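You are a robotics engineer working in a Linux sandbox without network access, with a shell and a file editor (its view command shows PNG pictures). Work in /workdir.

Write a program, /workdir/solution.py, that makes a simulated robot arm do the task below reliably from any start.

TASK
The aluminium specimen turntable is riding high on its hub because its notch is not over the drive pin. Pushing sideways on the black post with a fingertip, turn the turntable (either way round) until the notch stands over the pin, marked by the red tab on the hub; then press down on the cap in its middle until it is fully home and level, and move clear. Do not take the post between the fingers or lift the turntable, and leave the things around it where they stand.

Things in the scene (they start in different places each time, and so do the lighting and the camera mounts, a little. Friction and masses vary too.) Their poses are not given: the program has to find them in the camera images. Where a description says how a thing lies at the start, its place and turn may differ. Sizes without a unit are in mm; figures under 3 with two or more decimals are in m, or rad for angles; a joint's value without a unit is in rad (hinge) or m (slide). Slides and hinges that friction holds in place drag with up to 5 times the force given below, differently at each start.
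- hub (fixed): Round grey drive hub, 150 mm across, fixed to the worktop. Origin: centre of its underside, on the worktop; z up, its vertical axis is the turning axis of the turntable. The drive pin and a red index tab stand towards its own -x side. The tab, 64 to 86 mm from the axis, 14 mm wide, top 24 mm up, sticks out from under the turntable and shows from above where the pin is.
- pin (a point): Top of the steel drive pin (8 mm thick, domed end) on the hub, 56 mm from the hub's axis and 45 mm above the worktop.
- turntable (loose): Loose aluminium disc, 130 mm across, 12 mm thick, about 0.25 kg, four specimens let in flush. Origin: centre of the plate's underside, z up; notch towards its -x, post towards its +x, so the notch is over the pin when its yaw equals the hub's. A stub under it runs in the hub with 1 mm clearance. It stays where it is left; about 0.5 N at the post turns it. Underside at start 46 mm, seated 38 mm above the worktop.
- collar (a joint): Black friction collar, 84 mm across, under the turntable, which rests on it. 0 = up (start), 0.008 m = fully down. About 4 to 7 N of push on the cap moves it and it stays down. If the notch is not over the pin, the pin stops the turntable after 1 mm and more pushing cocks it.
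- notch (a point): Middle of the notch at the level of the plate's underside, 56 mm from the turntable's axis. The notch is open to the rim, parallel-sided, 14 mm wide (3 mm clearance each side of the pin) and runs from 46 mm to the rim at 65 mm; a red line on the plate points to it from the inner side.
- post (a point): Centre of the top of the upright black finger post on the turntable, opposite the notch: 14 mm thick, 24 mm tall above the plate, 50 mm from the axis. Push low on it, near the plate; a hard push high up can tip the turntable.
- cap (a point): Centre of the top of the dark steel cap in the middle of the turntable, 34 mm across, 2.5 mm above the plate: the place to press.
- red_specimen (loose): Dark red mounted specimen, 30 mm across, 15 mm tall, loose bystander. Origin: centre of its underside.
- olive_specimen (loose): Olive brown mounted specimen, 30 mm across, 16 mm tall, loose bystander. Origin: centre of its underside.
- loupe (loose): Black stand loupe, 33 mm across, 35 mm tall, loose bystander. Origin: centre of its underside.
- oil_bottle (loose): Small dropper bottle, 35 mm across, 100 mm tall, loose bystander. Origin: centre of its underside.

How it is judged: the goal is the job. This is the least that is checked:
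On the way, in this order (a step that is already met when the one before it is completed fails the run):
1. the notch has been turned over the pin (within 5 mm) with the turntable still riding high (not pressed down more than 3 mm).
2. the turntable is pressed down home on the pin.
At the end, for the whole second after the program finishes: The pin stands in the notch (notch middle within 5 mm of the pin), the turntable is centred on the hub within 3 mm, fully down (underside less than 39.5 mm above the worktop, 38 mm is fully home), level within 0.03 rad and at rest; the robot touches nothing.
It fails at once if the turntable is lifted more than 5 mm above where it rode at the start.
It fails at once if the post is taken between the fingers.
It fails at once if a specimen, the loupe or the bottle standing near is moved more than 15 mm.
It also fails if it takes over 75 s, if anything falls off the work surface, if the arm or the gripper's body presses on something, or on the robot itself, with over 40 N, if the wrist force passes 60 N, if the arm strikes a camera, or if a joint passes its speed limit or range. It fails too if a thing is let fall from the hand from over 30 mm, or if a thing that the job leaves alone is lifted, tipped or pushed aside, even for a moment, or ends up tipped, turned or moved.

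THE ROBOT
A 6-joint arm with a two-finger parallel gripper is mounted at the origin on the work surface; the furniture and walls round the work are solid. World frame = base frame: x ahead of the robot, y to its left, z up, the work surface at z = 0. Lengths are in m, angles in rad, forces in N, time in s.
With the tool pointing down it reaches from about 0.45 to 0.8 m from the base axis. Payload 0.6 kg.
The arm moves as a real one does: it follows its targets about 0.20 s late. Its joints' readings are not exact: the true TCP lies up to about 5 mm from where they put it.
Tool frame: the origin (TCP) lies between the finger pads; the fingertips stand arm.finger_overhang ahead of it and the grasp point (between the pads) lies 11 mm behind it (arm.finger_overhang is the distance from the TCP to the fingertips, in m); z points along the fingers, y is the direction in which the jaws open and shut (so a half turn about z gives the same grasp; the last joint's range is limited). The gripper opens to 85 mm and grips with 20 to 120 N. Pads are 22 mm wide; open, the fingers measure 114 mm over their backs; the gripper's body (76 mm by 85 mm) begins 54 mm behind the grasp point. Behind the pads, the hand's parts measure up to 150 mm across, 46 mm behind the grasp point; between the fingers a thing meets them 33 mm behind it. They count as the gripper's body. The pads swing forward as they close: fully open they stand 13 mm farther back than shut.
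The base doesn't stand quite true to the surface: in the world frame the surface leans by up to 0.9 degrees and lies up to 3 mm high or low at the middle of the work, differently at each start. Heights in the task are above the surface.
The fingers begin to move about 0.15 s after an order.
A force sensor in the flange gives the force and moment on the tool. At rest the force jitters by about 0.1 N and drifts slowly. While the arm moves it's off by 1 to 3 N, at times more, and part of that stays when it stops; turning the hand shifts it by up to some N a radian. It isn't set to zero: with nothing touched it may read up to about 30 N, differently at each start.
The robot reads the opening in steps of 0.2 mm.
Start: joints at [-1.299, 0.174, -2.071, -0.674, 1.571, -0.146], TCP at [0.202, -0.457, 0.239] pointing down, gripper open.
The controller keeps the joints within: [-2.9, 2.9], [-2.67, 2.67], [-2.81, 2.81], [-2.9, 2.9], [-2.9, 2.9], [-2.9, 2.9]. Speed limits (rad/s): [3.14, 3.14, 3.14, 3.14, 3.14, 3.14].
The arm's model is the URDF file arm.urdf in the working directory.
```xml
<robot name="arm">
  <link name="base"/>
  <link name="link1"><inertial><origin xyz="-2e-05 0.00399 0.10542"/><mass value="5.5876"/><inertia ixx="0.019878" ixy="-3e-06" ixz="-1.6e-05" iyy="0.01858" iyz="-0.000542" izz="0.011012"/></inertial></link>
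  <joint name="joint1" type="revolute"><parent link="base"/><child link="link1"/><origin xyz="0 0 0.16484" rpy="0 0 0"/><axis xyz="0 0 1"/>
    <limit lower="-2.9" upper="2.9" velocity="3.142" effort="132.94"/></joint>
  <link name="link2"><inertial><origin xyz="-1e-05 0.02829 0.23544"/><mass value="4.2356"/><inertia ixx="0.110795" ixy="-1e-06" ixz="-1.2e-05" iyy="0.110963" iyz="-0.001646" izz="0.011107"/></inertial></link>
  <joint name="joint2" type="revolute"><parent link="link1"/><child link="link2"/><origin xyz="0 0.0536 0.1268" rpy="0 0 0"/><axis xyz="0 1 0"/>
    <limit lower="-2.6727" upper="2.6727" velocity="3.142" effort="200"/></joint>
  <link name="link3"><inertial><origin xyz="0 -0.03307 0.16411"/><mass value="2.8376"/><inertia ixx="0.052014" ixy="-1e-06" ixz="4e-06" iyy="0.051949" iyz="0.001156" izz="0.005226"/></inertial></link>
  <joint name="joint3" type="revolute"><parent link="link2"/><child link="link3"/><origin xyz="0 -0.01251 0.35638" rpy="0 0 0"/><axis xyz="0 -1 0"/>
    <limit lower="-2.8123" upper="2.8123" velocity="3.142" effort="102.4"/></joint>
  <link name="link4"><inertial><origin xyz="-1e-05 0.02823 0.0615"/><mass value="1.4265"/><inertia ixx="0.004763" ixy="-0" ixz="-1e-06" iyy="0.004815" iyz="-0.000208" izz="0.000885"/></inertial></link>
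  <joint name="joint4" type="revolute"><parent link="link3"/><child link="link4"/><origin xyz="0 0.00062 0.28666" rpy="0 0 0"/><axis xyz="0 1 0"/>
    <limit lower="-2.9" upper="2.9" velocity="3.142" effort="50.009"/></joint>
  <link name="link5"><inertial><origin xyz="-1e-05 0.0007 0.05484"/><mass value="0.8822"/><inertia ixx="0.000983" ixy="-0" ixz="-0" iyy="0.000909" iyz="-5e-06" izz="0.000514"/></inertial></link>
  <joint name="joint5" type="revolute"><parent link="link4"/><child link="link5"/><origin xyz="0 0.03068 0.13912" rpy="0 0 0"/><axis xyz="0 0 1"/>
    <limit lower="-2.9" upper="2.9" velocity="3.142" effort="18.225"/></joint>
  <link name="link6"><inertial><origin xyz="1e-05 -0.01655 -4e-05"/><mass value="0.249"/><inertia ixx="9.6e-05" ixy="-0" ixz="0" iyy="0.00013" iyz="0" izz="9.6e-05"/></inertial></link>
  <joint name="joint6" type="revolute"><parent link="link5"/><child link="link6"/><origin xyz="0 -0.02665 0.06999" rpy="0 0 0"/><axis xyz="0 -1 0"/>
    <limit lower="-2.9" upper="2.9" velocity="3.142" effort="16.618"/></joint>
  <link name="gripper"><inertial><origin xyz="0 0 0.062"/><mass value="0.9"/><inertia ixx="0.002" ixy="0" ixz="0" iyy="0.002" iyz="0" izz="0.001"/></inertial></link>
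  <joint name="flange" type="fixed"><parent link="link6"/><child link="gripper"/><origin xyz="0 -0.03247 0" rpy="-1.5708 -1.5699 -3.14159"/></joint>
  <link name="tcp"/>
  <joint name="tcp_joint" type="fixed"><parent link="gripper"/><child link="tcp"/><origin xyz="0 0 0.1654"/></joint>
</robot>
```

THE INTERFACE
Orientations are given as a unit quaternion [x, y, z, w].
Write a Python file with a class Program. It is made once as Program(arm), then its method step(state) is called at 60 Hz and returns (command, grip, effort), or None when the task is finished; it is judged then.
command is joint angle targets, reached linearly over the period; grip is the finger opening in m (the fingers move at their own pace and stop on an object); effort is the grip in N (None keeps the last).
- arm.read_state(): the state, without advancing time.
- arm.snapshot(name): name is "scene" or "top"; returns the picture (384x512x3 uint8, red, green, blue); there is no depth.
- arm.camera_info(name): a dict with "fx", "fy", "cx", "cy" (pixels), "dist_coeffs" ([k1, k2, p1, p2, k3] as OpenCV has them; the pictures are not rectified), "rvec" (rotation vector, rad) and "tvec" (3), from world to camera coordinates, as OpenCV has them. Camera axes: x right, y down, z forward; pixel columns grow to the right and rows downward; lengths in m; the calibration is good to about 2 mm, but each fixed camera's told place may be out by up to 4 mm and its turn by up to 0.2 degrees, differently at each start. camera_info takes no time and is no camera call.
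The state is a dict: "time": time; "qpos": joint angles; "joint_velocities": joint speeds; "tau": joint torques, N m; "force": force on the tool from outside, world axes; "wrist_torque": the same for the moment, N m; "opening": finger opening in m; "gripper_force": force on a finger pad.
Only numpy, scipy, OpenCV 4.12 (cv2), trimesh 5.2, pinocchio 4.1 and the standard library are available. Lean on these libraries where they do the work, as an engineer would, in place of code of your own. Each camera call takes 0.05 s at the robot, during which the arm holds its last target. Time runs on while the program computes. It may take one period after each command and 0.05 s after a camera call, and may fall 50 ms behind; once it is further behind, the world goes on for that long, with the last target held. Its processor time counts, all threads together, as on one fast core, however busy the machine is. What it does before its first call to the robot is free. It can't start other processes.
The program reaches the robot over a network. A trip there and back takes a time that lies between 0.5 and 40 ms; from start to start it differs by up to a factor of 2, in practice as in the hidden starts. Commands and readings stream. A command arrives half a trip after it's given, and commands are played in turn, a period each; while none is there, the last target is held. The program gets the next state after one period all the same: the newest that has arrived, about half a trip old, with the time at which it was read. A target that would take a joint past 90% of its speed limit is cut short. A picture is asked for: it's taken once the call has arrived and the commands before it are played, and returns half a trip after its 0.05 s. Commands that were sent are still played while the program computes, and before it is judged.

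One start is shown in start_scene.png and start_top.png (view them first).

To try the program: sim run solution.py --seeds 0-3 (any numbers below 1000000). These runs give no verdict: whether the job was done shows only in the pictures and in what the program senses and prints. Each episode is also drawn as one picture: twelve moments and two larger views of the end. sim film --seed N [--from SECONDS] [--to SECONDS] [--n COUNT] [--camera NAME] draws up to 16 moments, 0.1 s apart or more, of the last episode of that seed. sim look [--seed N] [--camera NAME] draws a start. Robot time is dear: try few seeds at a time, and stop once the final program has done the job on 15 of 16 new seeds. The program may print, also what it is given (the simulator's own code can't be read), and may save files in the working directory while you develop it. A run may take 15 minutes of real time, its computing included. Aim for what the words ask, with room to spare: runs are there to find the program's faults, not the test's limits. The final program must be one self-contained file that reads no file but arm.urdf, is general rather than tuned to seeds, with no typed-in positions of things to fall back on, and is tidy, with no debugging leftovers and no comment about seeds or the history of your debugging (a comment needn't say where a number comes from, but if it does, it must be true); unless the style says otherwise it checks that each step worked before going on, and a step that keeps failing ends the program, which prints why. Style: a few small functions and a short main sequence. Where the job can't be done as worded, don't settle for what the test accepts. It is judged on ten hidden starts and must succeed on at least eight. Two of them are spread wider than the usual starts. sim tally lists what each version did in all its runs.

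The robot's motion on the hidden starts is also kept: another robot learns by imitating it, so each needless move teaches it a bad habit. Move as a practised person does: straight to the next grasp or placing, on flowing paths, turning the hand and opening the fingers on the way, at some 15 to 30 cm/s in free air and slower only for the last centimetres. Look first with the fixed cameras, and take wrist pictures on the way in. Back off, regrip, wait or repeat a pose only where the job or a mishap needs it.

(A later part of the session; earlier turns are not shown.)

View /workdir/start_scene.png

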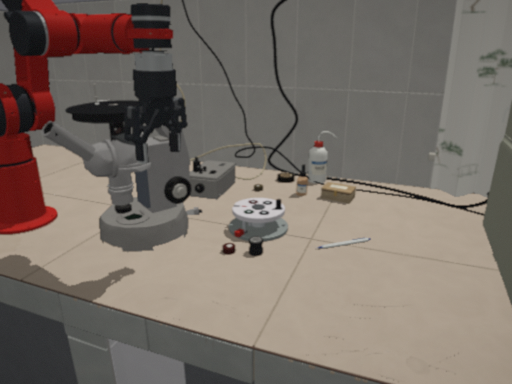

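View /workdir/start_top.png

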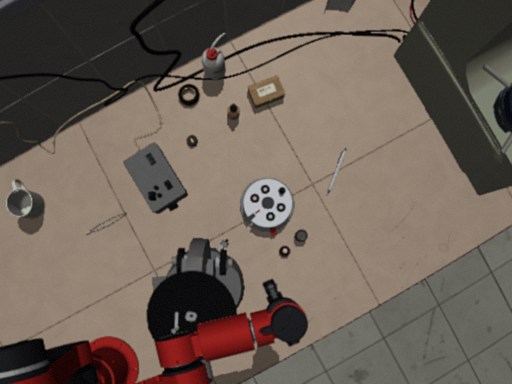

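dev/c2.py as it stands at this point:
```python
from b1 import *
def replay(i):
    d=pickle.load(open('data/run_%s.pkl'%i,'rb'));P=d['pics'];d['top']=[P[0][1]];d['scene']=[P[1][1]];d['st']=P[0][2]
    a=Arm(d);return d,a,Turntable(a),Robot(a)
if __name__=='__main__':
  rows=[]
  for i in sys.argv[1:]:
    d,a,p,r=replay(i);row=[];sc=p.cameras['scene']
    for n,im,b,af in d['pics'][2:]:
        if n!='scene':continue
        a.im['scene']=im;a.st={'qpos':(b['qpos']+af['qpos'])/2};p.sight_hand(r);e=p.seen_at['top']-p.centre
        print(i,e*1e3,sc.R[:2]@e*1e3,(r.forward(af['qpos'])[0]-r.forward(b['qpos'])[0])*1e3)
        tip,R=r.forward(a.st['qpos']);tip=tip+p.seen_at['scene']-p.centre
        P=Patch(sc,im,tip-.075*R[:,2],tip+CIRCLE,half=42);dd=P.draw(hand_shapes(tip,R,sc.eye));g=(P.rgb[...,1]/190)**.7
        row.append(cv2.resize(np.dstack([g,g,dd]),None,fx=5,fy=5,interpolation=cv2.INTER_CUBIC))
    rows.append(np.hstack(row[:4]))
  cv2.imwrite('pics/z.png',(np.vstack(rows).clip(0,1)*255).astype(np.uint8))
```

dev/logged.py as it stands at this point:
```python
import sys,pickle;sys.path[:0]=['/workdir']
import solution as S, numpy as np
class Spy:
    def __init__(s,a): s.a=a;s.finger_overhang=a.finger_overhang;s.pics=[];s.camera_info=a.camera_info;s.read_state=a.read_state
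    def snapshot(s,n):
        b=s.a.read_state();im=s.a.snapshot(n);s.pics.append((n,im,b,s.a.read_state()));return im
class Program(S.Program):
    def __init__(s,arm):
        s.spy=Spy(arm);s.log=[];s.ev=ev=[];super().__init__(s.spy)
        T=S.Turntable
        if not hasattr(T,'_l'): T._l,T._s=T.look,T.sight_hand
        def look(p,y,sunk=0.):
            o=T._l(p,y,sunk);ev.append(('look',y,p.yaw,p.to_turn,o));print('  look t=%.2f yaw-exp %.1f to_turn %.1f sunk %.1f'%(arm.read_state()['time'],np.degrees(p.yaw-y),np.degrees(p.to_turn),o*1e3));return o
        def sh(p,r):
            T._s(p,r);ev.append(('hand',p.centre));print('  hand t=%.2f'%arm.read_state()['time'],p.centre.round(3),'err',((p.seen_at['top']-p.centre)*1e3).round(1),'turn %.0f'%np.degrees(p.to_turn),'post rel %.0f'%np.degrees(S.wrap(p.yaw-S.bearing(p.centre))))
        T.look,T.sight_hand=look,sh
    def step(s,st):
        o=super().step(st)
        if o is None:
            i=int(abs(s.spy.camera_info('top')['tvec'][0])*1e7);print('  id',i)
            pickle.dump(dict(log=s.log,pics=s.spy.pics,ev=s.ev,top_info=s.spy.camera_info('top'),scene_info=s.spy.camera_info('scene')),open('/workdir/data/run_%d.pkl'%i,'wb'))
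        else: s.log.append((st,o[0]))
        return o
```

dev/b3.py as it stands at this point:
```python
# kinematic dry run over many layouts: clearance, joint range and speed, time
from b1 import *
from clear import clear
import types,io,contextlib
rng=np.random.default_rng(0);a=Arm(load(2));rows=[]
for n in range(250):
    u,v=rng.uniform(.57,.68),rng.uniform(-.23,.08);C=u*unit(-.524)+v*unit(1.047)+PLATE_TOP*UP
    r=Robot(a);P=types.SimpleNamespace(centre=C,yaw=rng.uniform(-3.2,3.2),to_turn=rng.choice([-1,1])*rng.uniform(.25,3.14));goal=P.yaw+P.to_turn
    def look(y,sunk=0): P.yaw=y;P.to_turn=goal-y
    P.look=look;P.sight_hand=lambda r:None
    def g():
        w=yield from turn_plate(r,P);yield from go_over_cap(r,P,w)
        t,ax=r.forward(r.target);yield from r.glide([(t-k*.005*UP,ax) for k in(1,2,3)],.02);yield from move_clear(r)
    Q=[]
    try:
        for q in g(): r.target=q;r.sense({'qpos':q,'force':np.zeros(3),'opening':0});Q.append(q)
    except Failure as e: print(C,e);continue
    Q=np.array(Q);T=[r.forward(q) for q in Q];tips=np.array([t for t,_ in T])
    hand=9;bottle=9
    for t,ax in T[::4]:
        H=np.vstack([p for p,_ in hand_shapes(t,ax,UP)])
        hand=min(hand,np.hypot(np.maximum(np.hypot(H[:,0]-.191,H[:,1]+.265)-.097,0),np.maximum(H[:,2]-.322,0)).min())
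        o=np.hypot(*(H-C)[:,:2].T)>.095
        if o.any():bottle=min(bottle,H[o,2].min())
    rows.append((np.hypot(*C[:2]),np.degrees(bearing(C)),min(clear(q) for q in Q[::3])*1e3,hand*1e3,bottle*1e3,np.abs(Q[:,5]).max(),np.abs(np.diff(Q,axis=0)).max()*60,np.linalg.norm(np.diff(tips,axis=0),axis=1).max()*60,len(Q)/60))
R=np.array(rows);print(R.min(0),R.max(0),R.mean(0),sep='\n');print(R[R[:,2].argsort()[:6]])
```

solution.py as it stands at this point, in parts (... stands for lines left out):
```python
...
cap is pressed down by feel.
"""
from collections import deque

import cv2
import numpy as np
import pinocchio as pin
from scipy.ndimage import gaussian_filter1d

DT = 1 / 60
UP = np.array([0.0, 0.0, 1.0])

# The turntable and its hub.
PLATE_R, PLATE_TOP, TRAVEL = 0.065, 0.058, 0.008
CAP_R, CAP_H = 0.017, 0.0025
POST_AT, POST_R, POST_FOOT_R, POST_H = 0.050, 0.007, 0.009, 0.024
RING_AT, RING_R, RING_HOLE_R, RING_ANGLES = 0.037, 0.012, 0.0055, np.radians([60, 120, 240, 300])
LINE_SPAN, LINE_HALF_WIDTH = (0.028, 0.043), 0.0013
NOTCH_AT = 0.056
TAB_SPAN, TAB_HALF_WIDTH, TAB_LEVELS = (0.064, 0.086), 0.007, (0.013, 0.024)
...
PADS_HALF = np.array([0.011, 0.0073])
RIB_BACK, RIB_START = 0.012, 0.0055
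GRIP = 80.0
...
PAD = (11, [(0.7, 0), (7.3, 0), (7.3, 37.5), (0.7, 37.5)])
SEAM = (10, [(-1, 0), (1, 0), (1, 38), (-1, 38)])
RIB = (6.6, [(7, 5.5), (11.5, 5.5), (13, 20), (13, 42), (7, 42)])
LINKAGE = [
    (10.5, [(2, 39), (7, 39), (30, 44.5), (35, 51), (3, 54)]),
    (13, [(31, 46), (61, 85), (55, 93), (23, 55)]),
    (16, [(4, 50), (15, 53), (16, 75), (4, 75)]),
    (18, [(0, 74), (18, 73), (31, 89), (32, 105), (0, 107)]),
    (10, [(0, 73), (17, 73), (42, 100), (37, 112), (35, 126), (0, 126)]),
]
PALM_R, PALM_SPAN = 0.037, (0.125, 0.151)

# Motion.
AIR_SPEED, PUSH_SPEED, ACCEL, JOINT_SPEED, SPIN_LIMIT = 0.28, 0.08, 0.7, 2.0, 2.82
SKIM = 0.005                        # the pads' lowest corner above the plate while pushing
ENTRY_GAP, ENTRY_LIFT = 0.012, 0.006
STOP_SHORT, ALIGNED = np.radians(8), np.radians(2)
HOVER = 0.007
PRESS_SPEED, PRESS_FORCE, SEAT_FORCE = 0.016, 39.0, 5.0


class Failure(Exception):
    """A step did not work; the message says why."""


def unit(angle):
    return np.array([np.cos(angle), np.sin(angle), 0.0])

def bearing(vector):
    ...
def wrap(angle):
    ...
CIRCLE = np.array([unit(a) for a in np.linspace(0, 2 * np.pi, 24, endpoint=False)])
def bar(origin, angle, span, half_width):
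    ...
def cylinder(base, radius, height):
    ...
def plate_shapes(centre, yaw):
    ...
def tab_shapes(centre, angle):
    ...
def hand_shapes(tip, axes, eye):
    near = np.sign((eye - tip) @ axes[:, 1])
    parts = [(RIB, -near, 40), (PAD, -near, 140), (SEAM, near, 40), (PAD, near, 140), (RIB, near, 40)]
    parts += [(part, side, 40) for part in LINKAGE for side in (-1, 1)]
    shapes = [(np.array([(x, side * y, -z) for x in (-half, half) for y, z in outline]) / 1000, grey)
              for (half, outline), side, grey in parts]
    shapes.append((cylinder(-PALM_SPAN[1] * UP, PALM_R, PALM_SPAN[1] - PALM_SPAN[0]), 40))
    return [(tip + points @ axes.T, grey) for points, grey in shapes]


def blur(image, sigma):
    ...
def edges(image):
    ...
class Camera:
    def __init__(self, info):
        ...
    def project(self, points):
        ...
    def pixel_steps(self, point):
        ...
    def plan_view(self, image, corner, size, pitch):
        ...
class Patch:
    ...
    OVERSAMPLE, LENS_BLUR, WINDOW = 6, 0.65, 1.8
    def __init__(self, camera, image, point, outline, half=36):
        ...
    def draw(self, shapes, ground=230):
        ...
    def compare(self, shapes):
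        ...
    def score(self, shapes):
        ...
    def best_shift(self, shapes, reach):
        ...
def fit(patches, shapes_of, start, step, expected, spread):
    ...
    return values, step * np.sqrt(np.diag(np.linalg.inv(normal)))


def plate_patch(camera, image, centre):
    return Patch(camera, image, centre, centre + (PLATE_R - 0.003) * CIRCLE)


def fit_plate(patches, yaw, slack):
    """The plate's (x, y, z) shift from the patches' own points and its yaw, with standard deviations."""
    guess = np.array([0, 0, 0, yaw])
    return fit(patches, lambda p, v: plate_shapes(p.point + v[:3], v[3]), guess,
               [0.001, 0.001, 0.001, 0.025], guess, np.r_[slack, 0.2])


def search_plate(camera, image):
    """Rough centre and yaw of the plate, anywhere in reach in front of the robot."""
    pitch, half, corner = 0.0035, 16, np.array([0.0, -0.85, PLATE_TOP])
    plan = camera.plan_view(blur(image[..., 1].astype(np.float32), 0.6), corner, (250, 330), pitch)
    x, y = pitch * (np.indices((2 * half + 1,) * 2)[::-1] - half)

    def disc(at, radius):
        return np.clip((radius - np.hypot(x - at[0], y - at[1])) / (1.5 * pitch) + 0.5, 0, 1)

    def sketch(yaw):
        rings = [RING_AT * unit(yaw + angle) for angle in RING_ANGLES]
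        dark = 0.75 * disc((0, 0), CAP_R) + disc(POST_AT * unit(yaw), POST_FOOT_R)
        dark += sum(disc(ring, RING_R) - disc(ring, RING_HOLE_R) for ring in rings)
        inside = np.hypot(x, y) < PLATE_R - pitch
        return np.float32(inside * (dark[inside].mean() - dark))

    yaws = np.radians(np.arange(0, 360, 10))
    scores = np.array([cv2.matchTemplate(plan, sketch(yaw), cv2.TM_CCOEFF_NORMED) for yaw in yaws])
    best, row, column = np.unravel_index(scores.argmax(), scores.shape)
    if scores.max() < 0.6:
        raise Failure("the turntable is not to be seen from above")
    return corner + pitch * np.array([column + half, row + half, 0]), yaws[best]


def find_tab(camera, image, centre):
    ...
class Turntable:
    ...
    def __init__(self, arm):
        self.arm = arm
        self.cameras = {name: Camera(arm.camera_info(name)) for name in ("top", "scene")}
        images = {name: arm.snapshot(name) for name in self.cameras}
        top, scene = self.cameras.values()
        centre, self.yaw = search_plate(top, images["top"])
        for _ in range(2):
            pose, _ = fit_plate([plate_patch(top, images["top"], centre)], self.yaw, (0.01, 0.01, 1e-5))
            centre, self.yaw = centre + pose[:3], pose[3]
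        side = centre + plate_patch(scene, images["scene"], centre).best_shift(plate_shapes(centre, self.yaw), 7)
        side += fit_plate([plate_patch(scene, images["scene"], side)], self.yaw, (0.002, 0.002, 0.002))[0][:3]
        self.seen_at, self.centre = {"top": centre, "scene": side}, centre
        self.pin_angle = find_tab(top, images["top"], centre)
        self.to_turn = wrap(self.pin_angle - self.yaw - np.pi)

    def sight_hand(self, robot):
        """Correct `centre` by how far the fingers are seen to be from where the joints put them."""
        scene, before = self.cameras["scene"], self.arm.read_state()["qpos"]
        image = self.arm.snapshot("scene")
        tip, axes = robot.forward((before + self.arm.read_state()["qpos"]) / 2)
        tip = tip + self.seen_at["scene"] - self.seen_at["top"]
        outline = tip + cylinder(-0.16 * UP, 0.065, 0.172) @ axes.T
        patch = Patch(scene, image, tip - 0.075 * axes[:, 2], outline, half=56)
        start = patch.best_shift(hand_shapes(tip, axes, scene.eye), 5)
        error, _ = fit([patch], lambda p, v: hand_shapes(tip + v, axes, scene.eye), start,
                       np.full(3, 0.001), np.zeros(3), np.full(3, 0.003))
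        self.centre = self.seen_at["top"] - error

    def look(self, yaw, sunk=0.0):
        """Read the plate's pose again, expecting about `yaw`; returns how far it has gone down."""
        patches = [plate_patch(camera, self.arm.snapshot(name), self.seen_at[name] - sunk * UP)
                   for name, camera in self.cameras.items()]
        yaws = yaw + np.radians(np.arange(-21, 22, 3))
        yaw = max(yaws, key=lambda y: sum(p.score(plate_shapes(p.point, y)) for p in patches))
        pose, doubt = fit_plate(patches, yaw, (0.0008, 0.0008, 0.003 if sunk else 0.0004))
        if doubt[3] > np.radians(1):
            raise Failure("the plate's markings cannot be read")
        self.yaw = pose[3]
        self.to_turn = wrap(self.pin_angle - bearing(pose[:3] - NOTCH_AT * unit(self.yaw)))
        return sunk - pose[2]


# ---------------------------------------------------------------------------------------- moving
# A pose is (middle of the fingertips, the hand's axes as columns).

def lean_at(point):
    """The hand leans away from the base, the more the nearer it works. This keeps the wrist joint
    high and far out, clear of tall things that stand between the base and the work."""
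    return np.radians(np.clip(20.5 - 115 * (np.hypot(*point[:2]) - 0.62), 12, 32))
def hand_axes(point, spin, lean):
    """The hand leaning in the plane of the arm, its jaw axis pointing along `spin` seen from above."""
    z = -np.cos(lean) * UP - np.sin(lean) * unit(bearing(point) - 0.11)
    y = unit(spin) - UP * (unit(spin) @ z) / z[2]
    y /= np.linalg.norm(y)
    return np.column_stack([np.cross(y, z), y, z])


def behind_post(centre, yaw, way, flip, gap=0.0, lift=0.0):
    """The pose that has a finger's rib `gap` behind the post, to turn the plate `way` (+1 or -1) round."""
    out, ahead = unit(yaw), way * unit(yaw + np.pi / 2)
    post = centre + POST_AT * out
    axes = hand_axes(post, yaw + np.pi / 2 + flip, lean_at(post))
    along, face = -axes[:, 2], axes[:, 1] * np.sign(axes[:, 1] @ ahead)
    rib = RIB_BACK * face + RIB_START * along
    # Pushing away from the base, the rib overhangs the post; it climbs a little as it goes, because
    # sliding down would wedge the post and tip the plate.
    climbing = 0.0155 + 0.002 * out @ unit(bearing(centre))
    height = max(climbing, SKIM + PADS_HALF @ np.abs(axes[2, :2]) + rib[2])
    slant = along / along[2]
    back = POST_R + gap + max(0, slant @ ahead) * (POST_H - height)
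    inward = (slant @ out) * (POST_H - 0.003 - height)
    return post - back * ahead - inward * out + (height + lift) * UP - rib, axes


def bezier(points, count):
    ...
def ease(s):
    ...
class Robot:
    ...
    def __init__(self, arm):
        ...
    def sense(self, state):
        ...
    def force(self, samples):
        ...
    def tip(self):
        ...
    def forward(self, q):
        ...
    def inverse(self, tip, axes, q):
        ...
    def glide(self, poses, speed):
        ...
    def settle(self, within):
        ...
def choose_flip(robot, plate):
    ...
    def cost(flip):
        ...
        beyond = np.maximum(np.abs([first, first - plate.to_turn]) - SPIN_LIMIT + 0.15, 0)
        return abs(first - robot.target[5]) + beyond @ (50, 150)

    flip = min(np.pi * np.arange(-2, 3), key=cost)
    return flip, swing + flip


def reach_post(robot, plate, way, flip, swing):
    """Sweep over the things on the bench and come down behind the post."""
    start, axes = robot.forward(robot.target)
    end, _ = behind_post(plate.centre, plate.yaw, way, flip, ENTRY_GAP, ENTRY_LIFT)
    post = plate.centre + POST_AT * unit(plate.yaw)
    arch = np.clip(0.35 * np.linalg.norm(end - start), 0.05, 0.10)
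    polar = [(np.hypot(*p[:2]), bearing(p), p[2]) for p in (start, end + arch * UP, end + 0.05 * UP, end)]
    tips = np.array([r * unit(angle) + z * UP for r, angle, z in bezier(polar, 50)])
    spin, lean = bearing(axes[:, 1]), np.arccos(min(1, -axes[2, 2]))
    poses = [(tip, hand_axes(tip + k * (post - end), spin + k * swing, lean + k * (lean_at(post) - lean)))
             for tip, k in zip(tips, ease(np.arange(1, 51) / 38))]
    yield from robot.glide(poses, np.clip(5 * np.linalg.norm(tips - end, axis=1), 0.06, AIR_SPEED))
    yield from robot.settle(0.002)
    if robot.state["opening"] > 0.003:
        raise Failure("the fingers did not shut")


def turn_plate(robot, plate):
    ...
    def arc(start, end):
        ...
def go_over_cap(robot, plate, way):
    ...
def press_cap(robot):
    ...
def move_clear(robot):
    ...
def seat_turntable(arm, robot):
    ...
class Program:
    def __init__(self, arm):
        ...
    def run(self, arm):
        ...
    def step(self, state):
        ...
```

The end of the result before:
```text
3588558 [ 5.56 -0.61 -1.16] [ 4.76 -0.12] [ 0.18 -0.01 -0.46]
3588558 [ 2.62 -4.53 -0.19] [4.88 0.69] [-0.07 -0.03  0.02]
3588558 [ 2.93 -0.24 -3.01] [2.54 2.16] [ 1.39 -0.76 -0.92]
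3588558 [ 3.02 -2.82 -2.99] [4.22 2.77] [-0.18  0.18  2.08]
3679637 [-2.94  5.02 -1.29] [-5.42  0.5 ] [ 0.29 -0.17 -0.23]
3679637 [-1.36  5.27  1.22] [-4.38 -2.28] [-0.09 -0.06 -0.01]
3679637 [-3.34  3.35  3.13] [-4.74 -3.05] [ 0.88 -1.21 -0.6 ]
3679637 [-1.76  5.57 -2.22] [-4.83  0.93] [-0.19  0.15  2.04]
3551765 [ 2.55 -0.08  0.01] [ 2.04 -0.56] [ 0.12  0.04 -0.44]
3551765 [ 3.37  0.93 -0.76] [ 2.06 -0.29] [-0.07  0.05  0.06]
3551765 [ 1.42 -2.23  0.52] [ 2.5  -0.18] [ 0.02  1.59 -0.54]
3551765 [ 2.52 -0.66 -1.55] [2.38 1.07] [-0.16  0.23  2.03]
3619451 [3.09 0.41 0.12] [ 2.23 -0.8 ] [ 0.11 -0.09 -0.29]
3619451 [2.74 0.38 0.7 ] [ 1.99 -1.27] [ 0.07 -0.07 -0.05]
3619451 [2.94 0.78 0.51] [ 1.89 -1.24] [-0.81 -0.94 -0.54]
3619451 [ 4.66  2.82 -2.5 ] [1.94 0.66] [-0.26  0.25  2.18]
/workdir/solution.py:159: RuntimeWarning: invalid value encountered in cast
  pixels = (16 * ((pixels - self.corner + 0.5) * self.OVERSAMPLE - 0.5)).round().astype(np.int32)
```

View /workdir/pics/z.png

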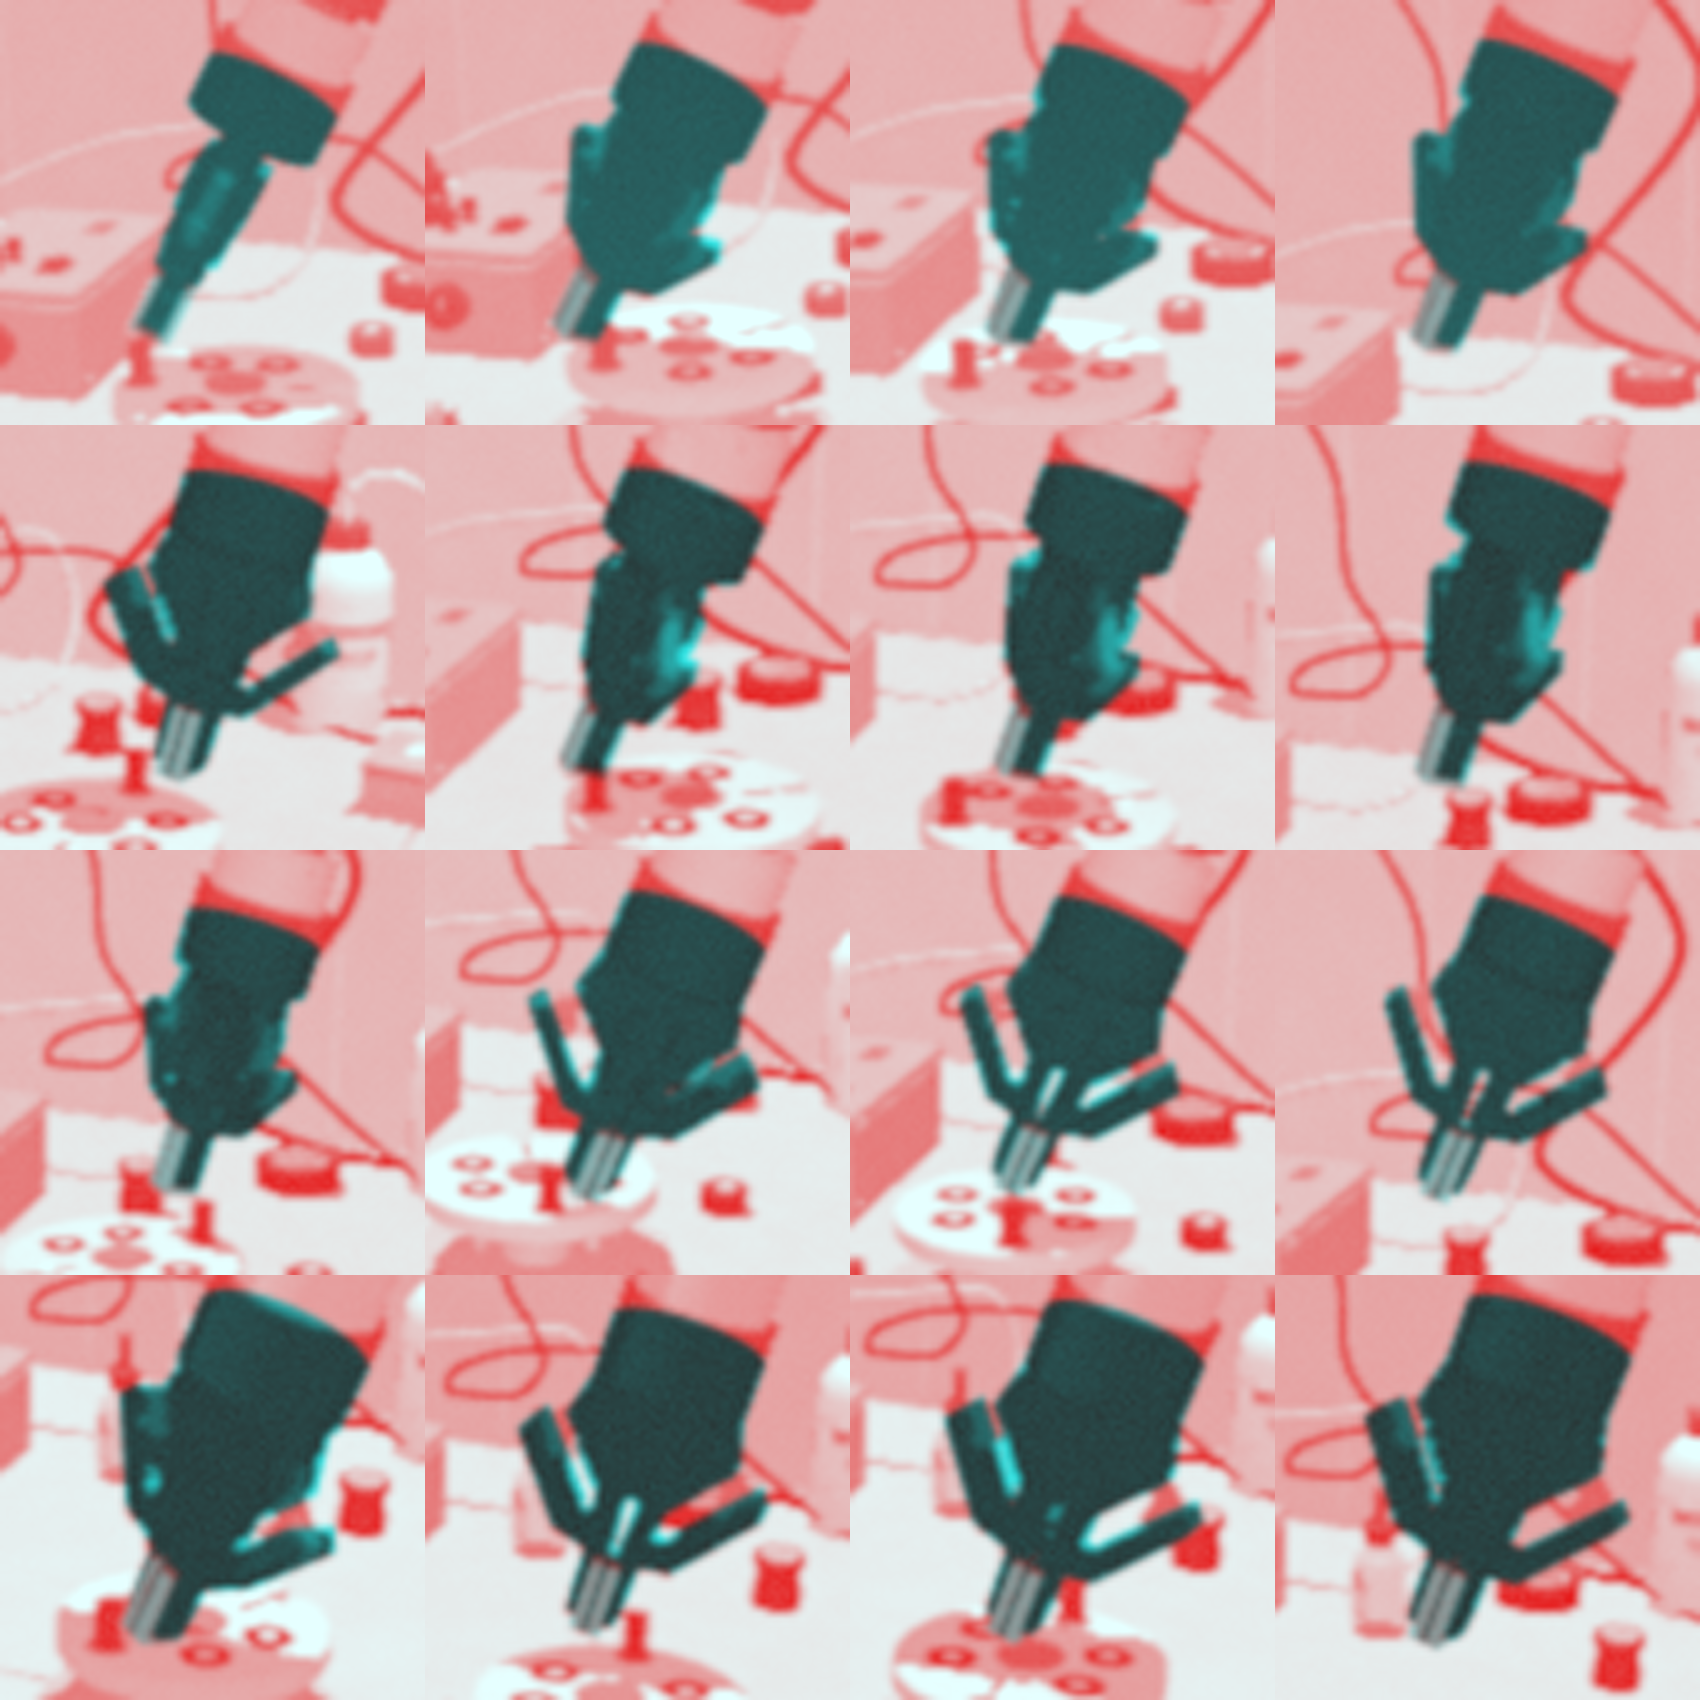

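```bash
cd /workdir; python3 - <<'E'
s=open('solution.py').read()
def rep(a,b):
    global s
    assert a in s,a
    s=s.replace(a,b)
rep("PALM_R, PALM_SPAN = 0.037, (0.125, 0.151)","PALM_R, PALM_FROM, PALM_TO = 0.037, 0.125, 0.155")
rep("""    shapes.append((cylinder(-PALM_SPAN[1] * UP, PALM_R, PALM_SPAN[1] - PALM_SPAN[0]), 40))
""","""    shapes += [(cylinder(-PALM_FROM * UP, PALM_R, PALM_FROM - PALM_TO), 40),
               (cylinder(-PALM_TO * UP, PALM_R, -0.03), 230)]
""")
rep("""        start = patch.best_shift(hand_shapes(tip, axes, scene.eye), 5)
        error, _ = fit([patch], lambda p, v: hand_shapes(tip + v, axes, scene.eye), start,
                       np.full(3, 0.001), np.zeros(3), np.full(3, 0.003))
        self.centre = self.seen_at["top"] - error
""","""        across = null_space([tip - scene.eye])
        start = patch.best_shift(hand_shapes(tip, axes, scene.eye), 5) @ across
        error, _ = fit([patch], lambda p, v: hand_shapes(tip + across @ v, axes, scene.eye), start,
                       np.full(2, 0.001), np.zeros(2), np.full(2, 0.003))
        self.centre = self.seen_at["top"] - across @ error
""")
rep("from scipy.ndimage","from scipy.linalg import null_space\nfrom scipy.ndimage")
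open('solution.py','w').write(s)
E
python3 dev/c2.py 3588558 3679637 3551765 3619451 2>/dev/null;python3 dev/b1.py | grep '^  '
```

```text
3588558 [ 3.8  -2.84 -0.41] [4.75 0.18] [ 0.18 -0.01 -0.46]
3588558 [ 2.28 -2.47 -2.1 ] [3.4  2.03] [-0.07 -0.03  0.02]
3588558 [ 1.4  -2.04 -2.24] [2.44 2.27] [ 1.39 -0.76 -0.92]
3588558 [ 2.77 -3.13 -2.83] [4.22 2.76] [-0.18  0.18  2.08]
3679637 [-4.23  3.73 -0.65] [-5.62  0.58] [ 0.29 -0.17 -0.23]
3679637 [-3.33  3.54  1.86] [-4.83 -1.92] [-0.09 -0.06 -0.01]
3679637 [-3.31  3.84  1.95] [-5.01 -2.09] [ 0.88 -1.21 -0.6 ]
3679637 [-3.62  3.04 -0.15] [-4.72  0.16] [-0.19  0.15  2.04]
3551765 [ 1.53 -1.06  0.47] [ 1.86 -0.48] [ 0.12  0.04 -0.44]
3551765 [ 1.5  -1.07  0.33] [ 1.84 -0.34] [-0.07  0.05  0.06]
3551765 [ 2.04 -1.48  0.24] [ 2.52 -0.26] [ 0.02  1.59 -0.54]
3551765 [ 1.82 -1.67 -0.71] [2.46 0.73] [-0.16  0.23  2.03]
3619451 [ 2.14 -0.97  1.4 ] [ 2.34 -1.41] [ 0.11 -0.09 -0.29]
3619451 [ 1.45 -0.86  0.72] [ 1.7  -0.68] [ 0.07 -0.07 -0.05]
3619451 [ 1.71 -0.7   1.36] [ 1.84 -1.38] [-0.81 -0.94 -0.54]
3619451 [ 1.12 -1.26 -0.63] [1.63 0.76] [-0.26  0.25  2.18]
     [ 3.46 -2.94 -1.13] 0.008
     [ 1.88 -2.26 -2.16] 0.007
     [ 1.83 -2.62 -2.9 ] 0.007
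     [ 1.53 -2.36 -2.61] 0.007
     [ 1.69 -2.43 -2.45] 0.007
     [ 1.74 -2.56 -2.63] 0.007
     [ 2.29 -2.94 -3.04] 0.007
     [ 2.17 -0.97  1.27] 0.008
     [ 1.74 -0.65  1.35] 0.007
     [ 1.51 -0.28  1.84] 0.007
     [ 1.42 -0.48  1.49] 0.007
     [ 0.9  -0.03  1.42] 0.009
     [ 1.67 -0.06  2.48] 0.009
     [ 1.22 -0.75  1.05] 0.008
```

```bash
cd /workdir; python3 - <<'E'
s=open('solution.py').read()
def rep(a,b):
    global s
    assert a in s,a
    s=s.replace(a,b)
def between(a,b,new):
    global s
    i=s.index(a);j=s.index(b) if b else len(s)
    s=s[:i]+new+s[j:]
between("SKIM = 0.005","class Failure",'''SKIM = 0.006                              # the pads' lowest corner above the plate while pushing
ENTRY_GAP, ENTRY_LIFT = 0.012, 0.005      # room kept until the camera has seen the fingers
STOP_SHORT = np.radians(8)                # the long push ends this far from the goal
ALIGNED = np.radians(2)                   # the pin has about 3 degrees of room in the notch
HOVER, PRESS_SPEED = 0.007, 0.016
TOUCH_FORCE, SEAT_FORCE, PRESS_FORCE = 3.0, 5.0, 39.0
SEATED = 0.007


''')
rep('''        self.to_turn = wrap(self.pin_angle - self.yaw - np.pi)
''','''        self.to_turn = wrap(self.pin_angle - self.yaw - np.pi)
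        self.sunk, self.pressed = 0.0, False
''')
between("    def look(self","# ---------------------------------------------------------------------------------------- moving",'''    def look(self, yaw):
        """Read the plate's yaw and height again, expecting about `yaw`."""
        patches = [plate_patch(camera, self.arm.snapshot(name), self.seen_at[name])
                   for name, camera in self.cameras.items()]
        guesses = [np.array([0, 0, z, yaw + turn]) for turn in np.radians(np.arange(-21, 22, 3))
                   for z in (np.linspace(0, -TRAVEL, 3) if self.pressed else [0])]
        guess = max(guesses, key=lambda pose: sum(p.score(plate_at(p, pose)) for p in patches))
        pose, doubt = fit_plate(patches, guess, (0.0008, 0.0008, 0.003 if self.pressed else 0.0004))
        if doubt[3] > np.radians(1):
            raise Failure("the plate's markings cannot be read")
        self.sunk, self.yaw = -pose[2], pose[3]
        self.to_turn = wrap(self.pin_angle - bearing(pose[:3] - NOTCH_AT * unit(self.yaw)))

    def find_again(self):
        self.look(search_plate(self.cameras["top"], self.arm.snapshot("top"))[1])


''')
between("def fit_plate","def search_plate",'''def plate_at(patch, pose):
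    """The plate's shapes for a pose: (x, y, z) shift from the patch's own point, and yaw."""
    return plate_shapes(patch.point + pose[:3], pose[3])


def fit_plate(patches, guess, slack):
    return fit(patches, plate_at, guess, [0.001, 0.001, 0.001, 0.025], np.array(guess), np.r_[slack, 0.2])


''')
rep('''centre)], self.yaw, (0.01, 0.01, 1e-5))''','''centre)], (0, 0, 0, self.yaw), (0.01, 0.01, 1e-5))''')
rep('''        side += fit_plate([plate_patch(scene, images["scene"], side)], self.yaw, (0.002, 0.002, 0.002))[0][:3]
        self.seen_at, self.centre = {"top": centre, "scene": side}, centre
''','''        pose, _ = fit_plate([plate_patch(scene, images["scene"], side)], (0, 0, 0, self.yaw), [0.002] * 3)
        self.seen_at, self.centre = {"top": centre, "scene": side + pose[:3]}, centre
''')
between("def reach_post",None,'''def sweep_to(robot, end, lean_point, swing=0.0):
    """Arch over the things on the bench and come down on `end`, turning the hand by `swing` and
    leaning it to suit `lean_point` on the way."""
    start, axes = robot.forward(robot.target)
    arch = np.clip(0.35 * np.linalg.norm(end - start), 0.05, 0.10)
    polar = [(np.hypot(*p[:2]), bearing(p), p[2]) for p in (start, end + arch * UP, end + 0.05 * UP, end)]
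    tips = np.array([r * unit(angle) + z * UP for r, angle, z in bezier(polar, 50)])
    poses = [(tip, turned_axes(axes, tip + k * (lean_point - end), k * swing, lean_at(lean_point), k))
             for tip, k in zip(tips, ease(np.arange(1, 51) / 38))]
    yield from robot.glide(poses, np.clip(5 * np.linalg.norm(tips - end, axis=1), 0.06, AIR_SPEED))


def push_arc(plate, start, end, way, flip):
    yaws = np.linspace(start, end, 3 + int(abs(end - start) / 0.05))[1:]
    return [behind_post(plate.centre, yaw, way, flip) for yaw in yaws]


def push_most_of_the_way(robot, plate, way, flip):
    """Sight the hand, close in on the post and push it round; returns the yaw the finger has reached."""
    unsighted = plate.centre
    plate.sight_hand(robot)
    turn = abs(plate.to_turn) - STOP_SHORT
    finger = plate.yaw + way * turn
    share = np.linspace(0.1, 1, 10)
    close_in = [behind_post(unsighted + k * (plate.centre - unsighted), plate.yaw + way * s * min(turn, 0),
                            way, flip, ENTRY_GAP * (1 - s), ENTRY_LIFT * (1 - k))
                for s, k in zip(share, ease(share / 0.7))]
    arc = push_arc(plate, plate.yaw, finger, way, flip) if turn > 0 else []
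    yield from robot.glide(close_in + arc, [PUSH_SPEED / 2] * len(close_in) + [PUSH_SPEED] * len(arc))
    return finger


def push_the_rest(robot, plate, way, flip, finger):
    """Push on by what the cameras say is left; once the plate is seen to follow, one push is enough."""
    for _ in range(8):
        yield from robot.settle(0.0006)
        before = plate.yaw
        plate.look(finger if way * (finger - before) > 0 else before)
        if way * plate.to_turn < ALIGNED / 2:
            return
        yield from robot.glide(push_arc(plate, finger, finger + plate.to_turn, way, flip), PUSH_SPEED / 2)
        finger += plate.to_turn
        if way * wrap(plate.yaw - before) > ALIGNED:
            yield from robot.settle(0.0006)
            return
    raise Failure("the turntable does not follow the finger")


def over_cap(plate, axes):
    """Where the fingertips go for the pads' lowest edge to hover over the middle of the cap."""
    lowest = -axes[:, :2] @ (PADS_HALF * np.clip(axes[2, :2] / 0.1, -1, 1))
    return plate.centre + (CAP_H + HOVER) * UP - lowest


def leave_post_for_cap(robot, plate, way):
    start, axes = robot.forward(robot.target)
    end = over_cap(plate, axes)
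    off_post = start - 0.010 * way * unit(plate.yaw + np.pi / 2)
    tips = bezier([start, off_post + 0.004 * UP, end + 0.008 * UP, end], 20)
    yield from robot.glide([(tip, turned_axes(axes, tip, 0, lean_at(end), k))
                            for tip, k in zip(tips, ease(np.arange(1, 21) / 20))], 0.15)


def turn_plate(robot, plate):
    """Turn the notch over the pin the shorter way round, and end hovering over the cap."""
    way = np.sign(plate.to_turn)
    flip, swing = choose_flip(robot, plate)
    entry, _ = behind_post(plate.centre, plate.yaw, way, flip, ENTRY_GAP, ENTRY_LIFT)
    yield from sweep_to(robot, entry, plate.centre + POST_AT * unit(plate.yaw), swing)
    yield from robot.settle(0.002)
    if robot.state["opening"] > 0.003:
        raise Failure("the fingers did not shut")
    finger = yield from push_most_of_the_way(robot, plate, way, flip)
    yield from push_the_rest(robot, plate, way, flip, finger)
    yield from leave_post_for_cap(robot, plate, way)
    plate.look(plate.yaw + plate.to_turn)


def press_cap(robot):
    """Press down, ever more slowly as the force grows, until the collar has slid and met its stop."""
    yield from robot.settle(0.001)
    tip, axes = robot.forward(robot.target)
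    free, floor = robot.force(10), tip[2] - HOVER - TRAVEL - 0.02
    touched_at = sliding_force = None
    for _ in range(int(8 / DT)):
        force, height = robot.force(3) - free, robot.tip()[2]
        if touched_at is None and force[2] > TOUCH_FORCE:
            touched_at = height
        sunk = 0 if touched_at is None else touched_at - height
        if sunk < 0.6 * TRAVEL:
            sliding_force = force[2]
        at_stop = sunk > 0.9 * TRAVEL and force[2] > sliding_force + SEAT_FORCE
        if at_stop or force[2] > PRESS_FORCE - 1 or tip[2] < floor:
            break
        tip[2] -= DT * min(PRESS_SPEED, 0.0007 * (PRESS_FORCE - force[2]))
        if touched_at is not None:
            tip[:2] += DT * 0.0006 * force[:2]    # give way sideways, so as not to bind the stub
        yield robot.inverse(tip, axes, robot.target)
    print(f"pressed the cap {1000 * sunk:.1f} mm down with {force[2]:.0f} N")


def move_clear(robot, aside=0.0):
    """Rise off the turntable; `aside` also swings the arm out of the top camera's view."""
    start, axes = robot.forward(robot.target)
    above = np.r_[start[:2], max(start[2], PLATE_TOP + 0.10)]
    end = above + aside * unit(bearing(start) - np.pi / 2 - 0.15)
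    yield from robot.glide([(tip, axes) for tip in bezier([start, above, above, end], 20)], AIR_SPEED)


def seat_turntable(robot, plate):
    if abs(plate.to_turn) < ALIGNED:
        yield from sweep_to(robot, over_cap(plate, robot.forward(robot.target)[1]), plate.centre)
    for _ in range(3):
        if abs(plate.to_turn) >= ALIGNED:
            yield from turn_plate(robot, plate)
            print(f"the notch is {1000 * NOTCH_AT * abs(plate.to_turn):.1f} mm from the pin")
    if abs(plate.to_turn) >= ALIGNED:
        raise Failure("the notch could not be brought over the pin")
    plate.pressed = True
    yield from press_cap(robot)
    yield from move_clear(robot)
    plate.look(plate.yaw)
    if plate.sunk < SEATED:
        raise Failure(f"the turntable went only {1000 * plate.sunk:.1f} mm down")
    print(f"seated: {1000 * plate.sunk:.1f} mm down, notch {1000 * NOTCH_AT * abs(plate.to_turn):.1f} mm from the pin")


def do_job(arm, robot, tries=3):
    try:
        plate = Turntable(arm)
        for _ in range(tries):
            try:
                return (yield from seat_turntable(robot, plate))
            except Failure as failure:
                print(f"standing aside to look again: {failure}")
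                yield from move_clear(robot, aside=0.18)
                yield from robot.settle(0.01)
                plate.find_again()
        print(f"giving up after {tries} tries")
    except Failure as failure:
        print(f"giving up: {failure}")


class Program:
    def __init__(self, arm):
        self.robot = Robot(arm)
        self.targets = do_job(arm, self.robot)

    def step(self, state):
        self.robot.sense(state)
        target = next(self.targets, None)
        if target is None:
            return None
        self.robot.target = target
        return target, 0.0, GRIP
''')
rep('''def behind_post(''','''def turned_axes(axes, point, swing, lean, share):
    """`axes` turned by `swing` about the vertical, and brought `share` of the way to `lean`."""
    now = np.arccos(min(1, -axes[2, 2]))
    return hand_axes(point, bearing(axes[:, 1]) + swing, now + share * (lean - now))


def behind_post(''')
open('solution.py','w').write(s)
s=open('dev/logged.py').read()
rep("def look(p,y,sunk=0.):","def look(p,y):");rep("o=T._l(p,y,sunk);","T._l(p,y);o=p.sunk;")
rep("np.degrees(p.yaw-y),np.degrees(p.to_turn),o*1e3))","np.degrees(p.yaw-y),np.degrees(p.to_turn),o*1e3),'sd %.2f'%np.degrees(S.last[1][3]))")
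rep("        T=S.Turntable\n","""        T=S.Turntable
        if not hasattr(S,'_f'): S._f=S.fit
        def fit(*a): S.last=S._f(*a);return S.last
        S.fit=fit
""")
open('dev/logged.py','w').write(s)
s=open('dev/b3.py').read()
rep("w=yield from turn_plate(r,P);yield from go_over_cap(r,P,w)","yield from turn_plate(r,P)")
rep("yield from move_clear(r)","yield from move_clear(r,.18*(n%2))\n        if n%2: P.to_turn=rng.uniform(-3,3);yield from turn_plate(r,P)")
open('dev/b3.py','w').write(s)
E
python3 dev/b3.py; sim run dev/logged.py --seeds 4-11 | grep -v drawn
```

```text
[  0.57 -50.76  15.54  50.89  97.17   0.37   1.07   0.26   6.13]
[  0.71 -22.66  70.96  67.08 173.68   2.82   2.15   0.28  15.07]
[  0.64 -36.95  34.16  65.37 121.68   1.87   1.86   0.28   9.61]
[[  0.6  -43.72  15.54  66.04 121.51   1.94   2.15   0.28  13.13]
 [  0.6  -40.56  15.6   60.23 152.4    1.75   2.06   0.28   6.13]
 [  0.6  -46.66  16.1   64.16 128.36   1.6    2.08   0.27   7.3 ]
 [  0.62 -41.59  16.55  64.53 134.76   1.71   2.15   0.28  13.12]
 [  0.59 -45.34  16.73  61.32 129.83   2.82   1.9    0.28   7.57]
 [  0.6  -46.49  16.89  66.11 121.72   2.13   2.01   0.28   7.38]]
seed 4: ran (15.39 s, 0.17 s of it while the program computed)
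  peaks (forces smoothed over 0.04 s; joint_speed as a share of its limit): {'wrist_N': 26.56, 'joint_speed': 0.45}
  printed:
      hand t=3.05 [ 0.582 -0.289  0.061] err [-2.6  0.9 -2.9] turn -154 post rel 22
      look t=5.88 yaw-exp 1.1 to_turn -9.3 sunk 0.0 sd 0.38
      look t=7.47 yaw-exp -4.5 to_turn 3.8 sunk 0.1 sd 0.35
    the notch is 3.7 mm from the pin
      hand t=8.74 [ 0.582 -0.289  0.061] err [-2.9  1.  -2.6] turn 4 post rel -136
      look t=9.53 yaw-exp -1.1 to_turn 5.3 sunk -0.0 sd 0.54
      look t=10.20 yaw-exp 1.6 to_turn 2.4 sunk -0.1 sd 0.60
      look t=11.37 yaw-exp 1.6 to_turn -1.2 sunk -0.0 sd 0.32
    the notch is 1.1 mm from the pin
    pressed the cap 8.8 mm down with 17 N
      look t=14.01 yaw-exp -1.8 to_turn -0.7 sunk 8.2 sd 0.21
    seated: 8.2 mm down, notch 0.7 mm from the pin
      id 3639774
seed 5: ran (10.75 s, 0.16 s of it while the program computed)
  peaks (forces smoothed over 0.04 s; joint_speed as a share of its limit): {'wrist_N': 22.64, 'joint_speed': 0.57}
  printed:
      hand t=2.63 [ 0.513 -0.4    0.058] err [-0.6  0.6  0. ] turn -116 post rel 63
      look t=5.25 yaw-exp -4.0 to_turn -4.0 sunk 0.1 sd 0.35
      look t=6.83 yaw-exp -0.3 to_turn -0.3 sunk 0.1 sd 0.30
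    the notch is 0.3 mm from the pin
    pressed the cap 8.6 mm down with 14 N
      look t=9.38 yaw-exp 0.0 to_turn -0.4 sunk 8.0 sd 0.23
    seated: 8.0 mm down, notch 0.4 mm from the pin
      id 3634216
seed 6: ran (11.24 s, 0.15 s of it while the program computed)
  peaks (forces smoothed over 0.04 s; joint_speed as a share of its limit): {'wrist_N': 25.24, 'joint_speed': 0.65}
  printed:
      hand t=2.66 [ 0.47  -0.388  0.061] err [ 1.2 -2.1 -2.6] turn 161 post rel -152
      look t=5.69 yaw-exp -1.8 to_turn 10.9 sunk 0.1 sd 0.23
      look t=7.40 yaw-exp 0.2 to_turn -0.6 sunk -0.2 sd 0.25
    the notch is 0.6 mm from the pin
    pressed the cap 8.5 mm down with 15 N
      look t=9.88 yaw-exp -0.5 to_turn -0.2 sunk 8.0 sd 0.22
    seated: 8.0 mm down, notch 0.1 mm from the pin
      id 3890647
seed 7: ran (9.12 s, 0.14 s of it while the program computed)
  peaks (forces smoothed over 0.04 s; joint_speed as a share of its limit): {'wrist_N': 27.02, 'joint_speed': 0.62}
  printed:
      hand t=2.38 [ 0.518 -0.379  0.06 ] err [ 0.2 -0.9 -1.7] turn 18 post rel -108
      look t=3.59 yaw-exp -0.5 to_turn 9.7 sunk 0.1 sd 0.22
      look t=5.18 yaw-exp 0.9 to_turn -1.2 sunk 0.2 sd 0.30
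    the notch is 1.2 mm from the pin
    pressed the cap 8.6 mm down with 18 N
      look t=7.77 yaw-exp 0.1 to_turn -2.8 sunk 8.0 sd 0.17
    seated: 8.0 mm down, notch 2.7 mm from the pin
      id 3857850
seed 8: ran (10.57 s, 0.12 s of it while the program computed)
  peaks (forces smoothed over 0.04 s; joint_speed as a share of its limit): {'wrist_N': 22.22, 'joint_speed': 0.45}
  printed:
      hand t=2.41 [ 0.467 -0.322  0.058] err [-0.1  0.2  0.2] turn 148 post rel -3
      look t=5.19 yaw-exp 1.4 to_turn 7.1 sunk 0.1 sd 0.19
      look t=6.63 yaw-exp 1.5 to_turn -1.7 sunk -0.1 sd 0.38
    the notch is 1.7 mm from the pin
    pressed the cap 8.6 mm down with 15 N
      look t=9.22 yaw-exp -1.5 to_turn -0.2 sunk 7.9 sd 0.40
    seated: 7.9 mm down, notch 0.2 mm from the pin
      id 3656311
seed 9: ran (8.65 s, 0.15 s of it while the program computed)
  peaks (forces smoothed over 0.04 s; joint_speed as a share of its limit): {'wrist_N': 25.51, 'joint_speed': 0.29}
  printed:
      hand t=2.42 [ 0.502 -0.346  0.054] err [ 4.6 -1.4  4. ] turn -11 post rel 144
      look t=3.40 yaw-exp -0.4 to_turn -8.8 sunk -0.1 sd 0.26
      look t=4.87 yaw-exp -0.1 to_turn 0.1 sunk -0.0 sd 0.29
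    the notch is 0.1 mm from the pin
    pressed the cap 8.7 mm down with 15 N
      look t=7.29 yaw-exp -0.8 to_turn 1.9 sunk 8.1 sd 0.24
    seated: 8.1 mm down, notch 1.9 mm from the pin
      id 3587867
seed 10: ran (8.81 s, 0.14 s of it while the program computed)
  peaks (forces smoothed over 0.04 s; joint_speed as a share of its limit): {'wrist_N': 26.27, 'joint_speed': 0.63}
  printed:
      hand t=2.17 [ 0.458 -0.44   0.06 ] err [-2.   0.6 -1.8] turn 12 post rel -86
      look t=3.21 yaw-exp -0.5 to_turn 9.5 sunk 0.0 sd 0.16
      look t=4.85 yaw-exp 0.0 to_turn 0.0 sunk -0.2 sd 0.23
    the notch is 0.0 mm from the pin
    pressed the cap 8.8 mm down with 17 N
      look t=7.45 yaw-exp -0.0 to_turn -1.4 sunk 7.9 sd 0.23
    seated: 7.9 mm down, notch 1.4 mm from the pin
      id 3774094
seed 11: ran (11.03 s, 0.15 s of it while the program computed)
  peaks (forces smoothed over 0.04 s; joint_speed as a share of its limit): {'wrist_N': 24.48, 'joint_speed': 0.45}
  printed:
      hand t=2.58 [ 0.475 -0.411  0.057] err [-1.6  2.3  1.2] turn -141 post rel -11
      look t=5.33 yaw-exp 6.6 to_turn -15.4 sunk -0.3 sd 0.18
      look t=6.99 yaw-exp -0.3 to_turn -0.0 sunk -0.0 sd 0.33
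    the notch is 0.0 mm from the pin
    pressed the cap 8.6 mm down with 14 N
      look t=9.68 yaw-exp -1.9 to_turn 2.0 sunk 8.1 sd 0.22
    seated: 8.1 mm down, notch 2.0 mm from the pin
      id 3718910
8 run
```

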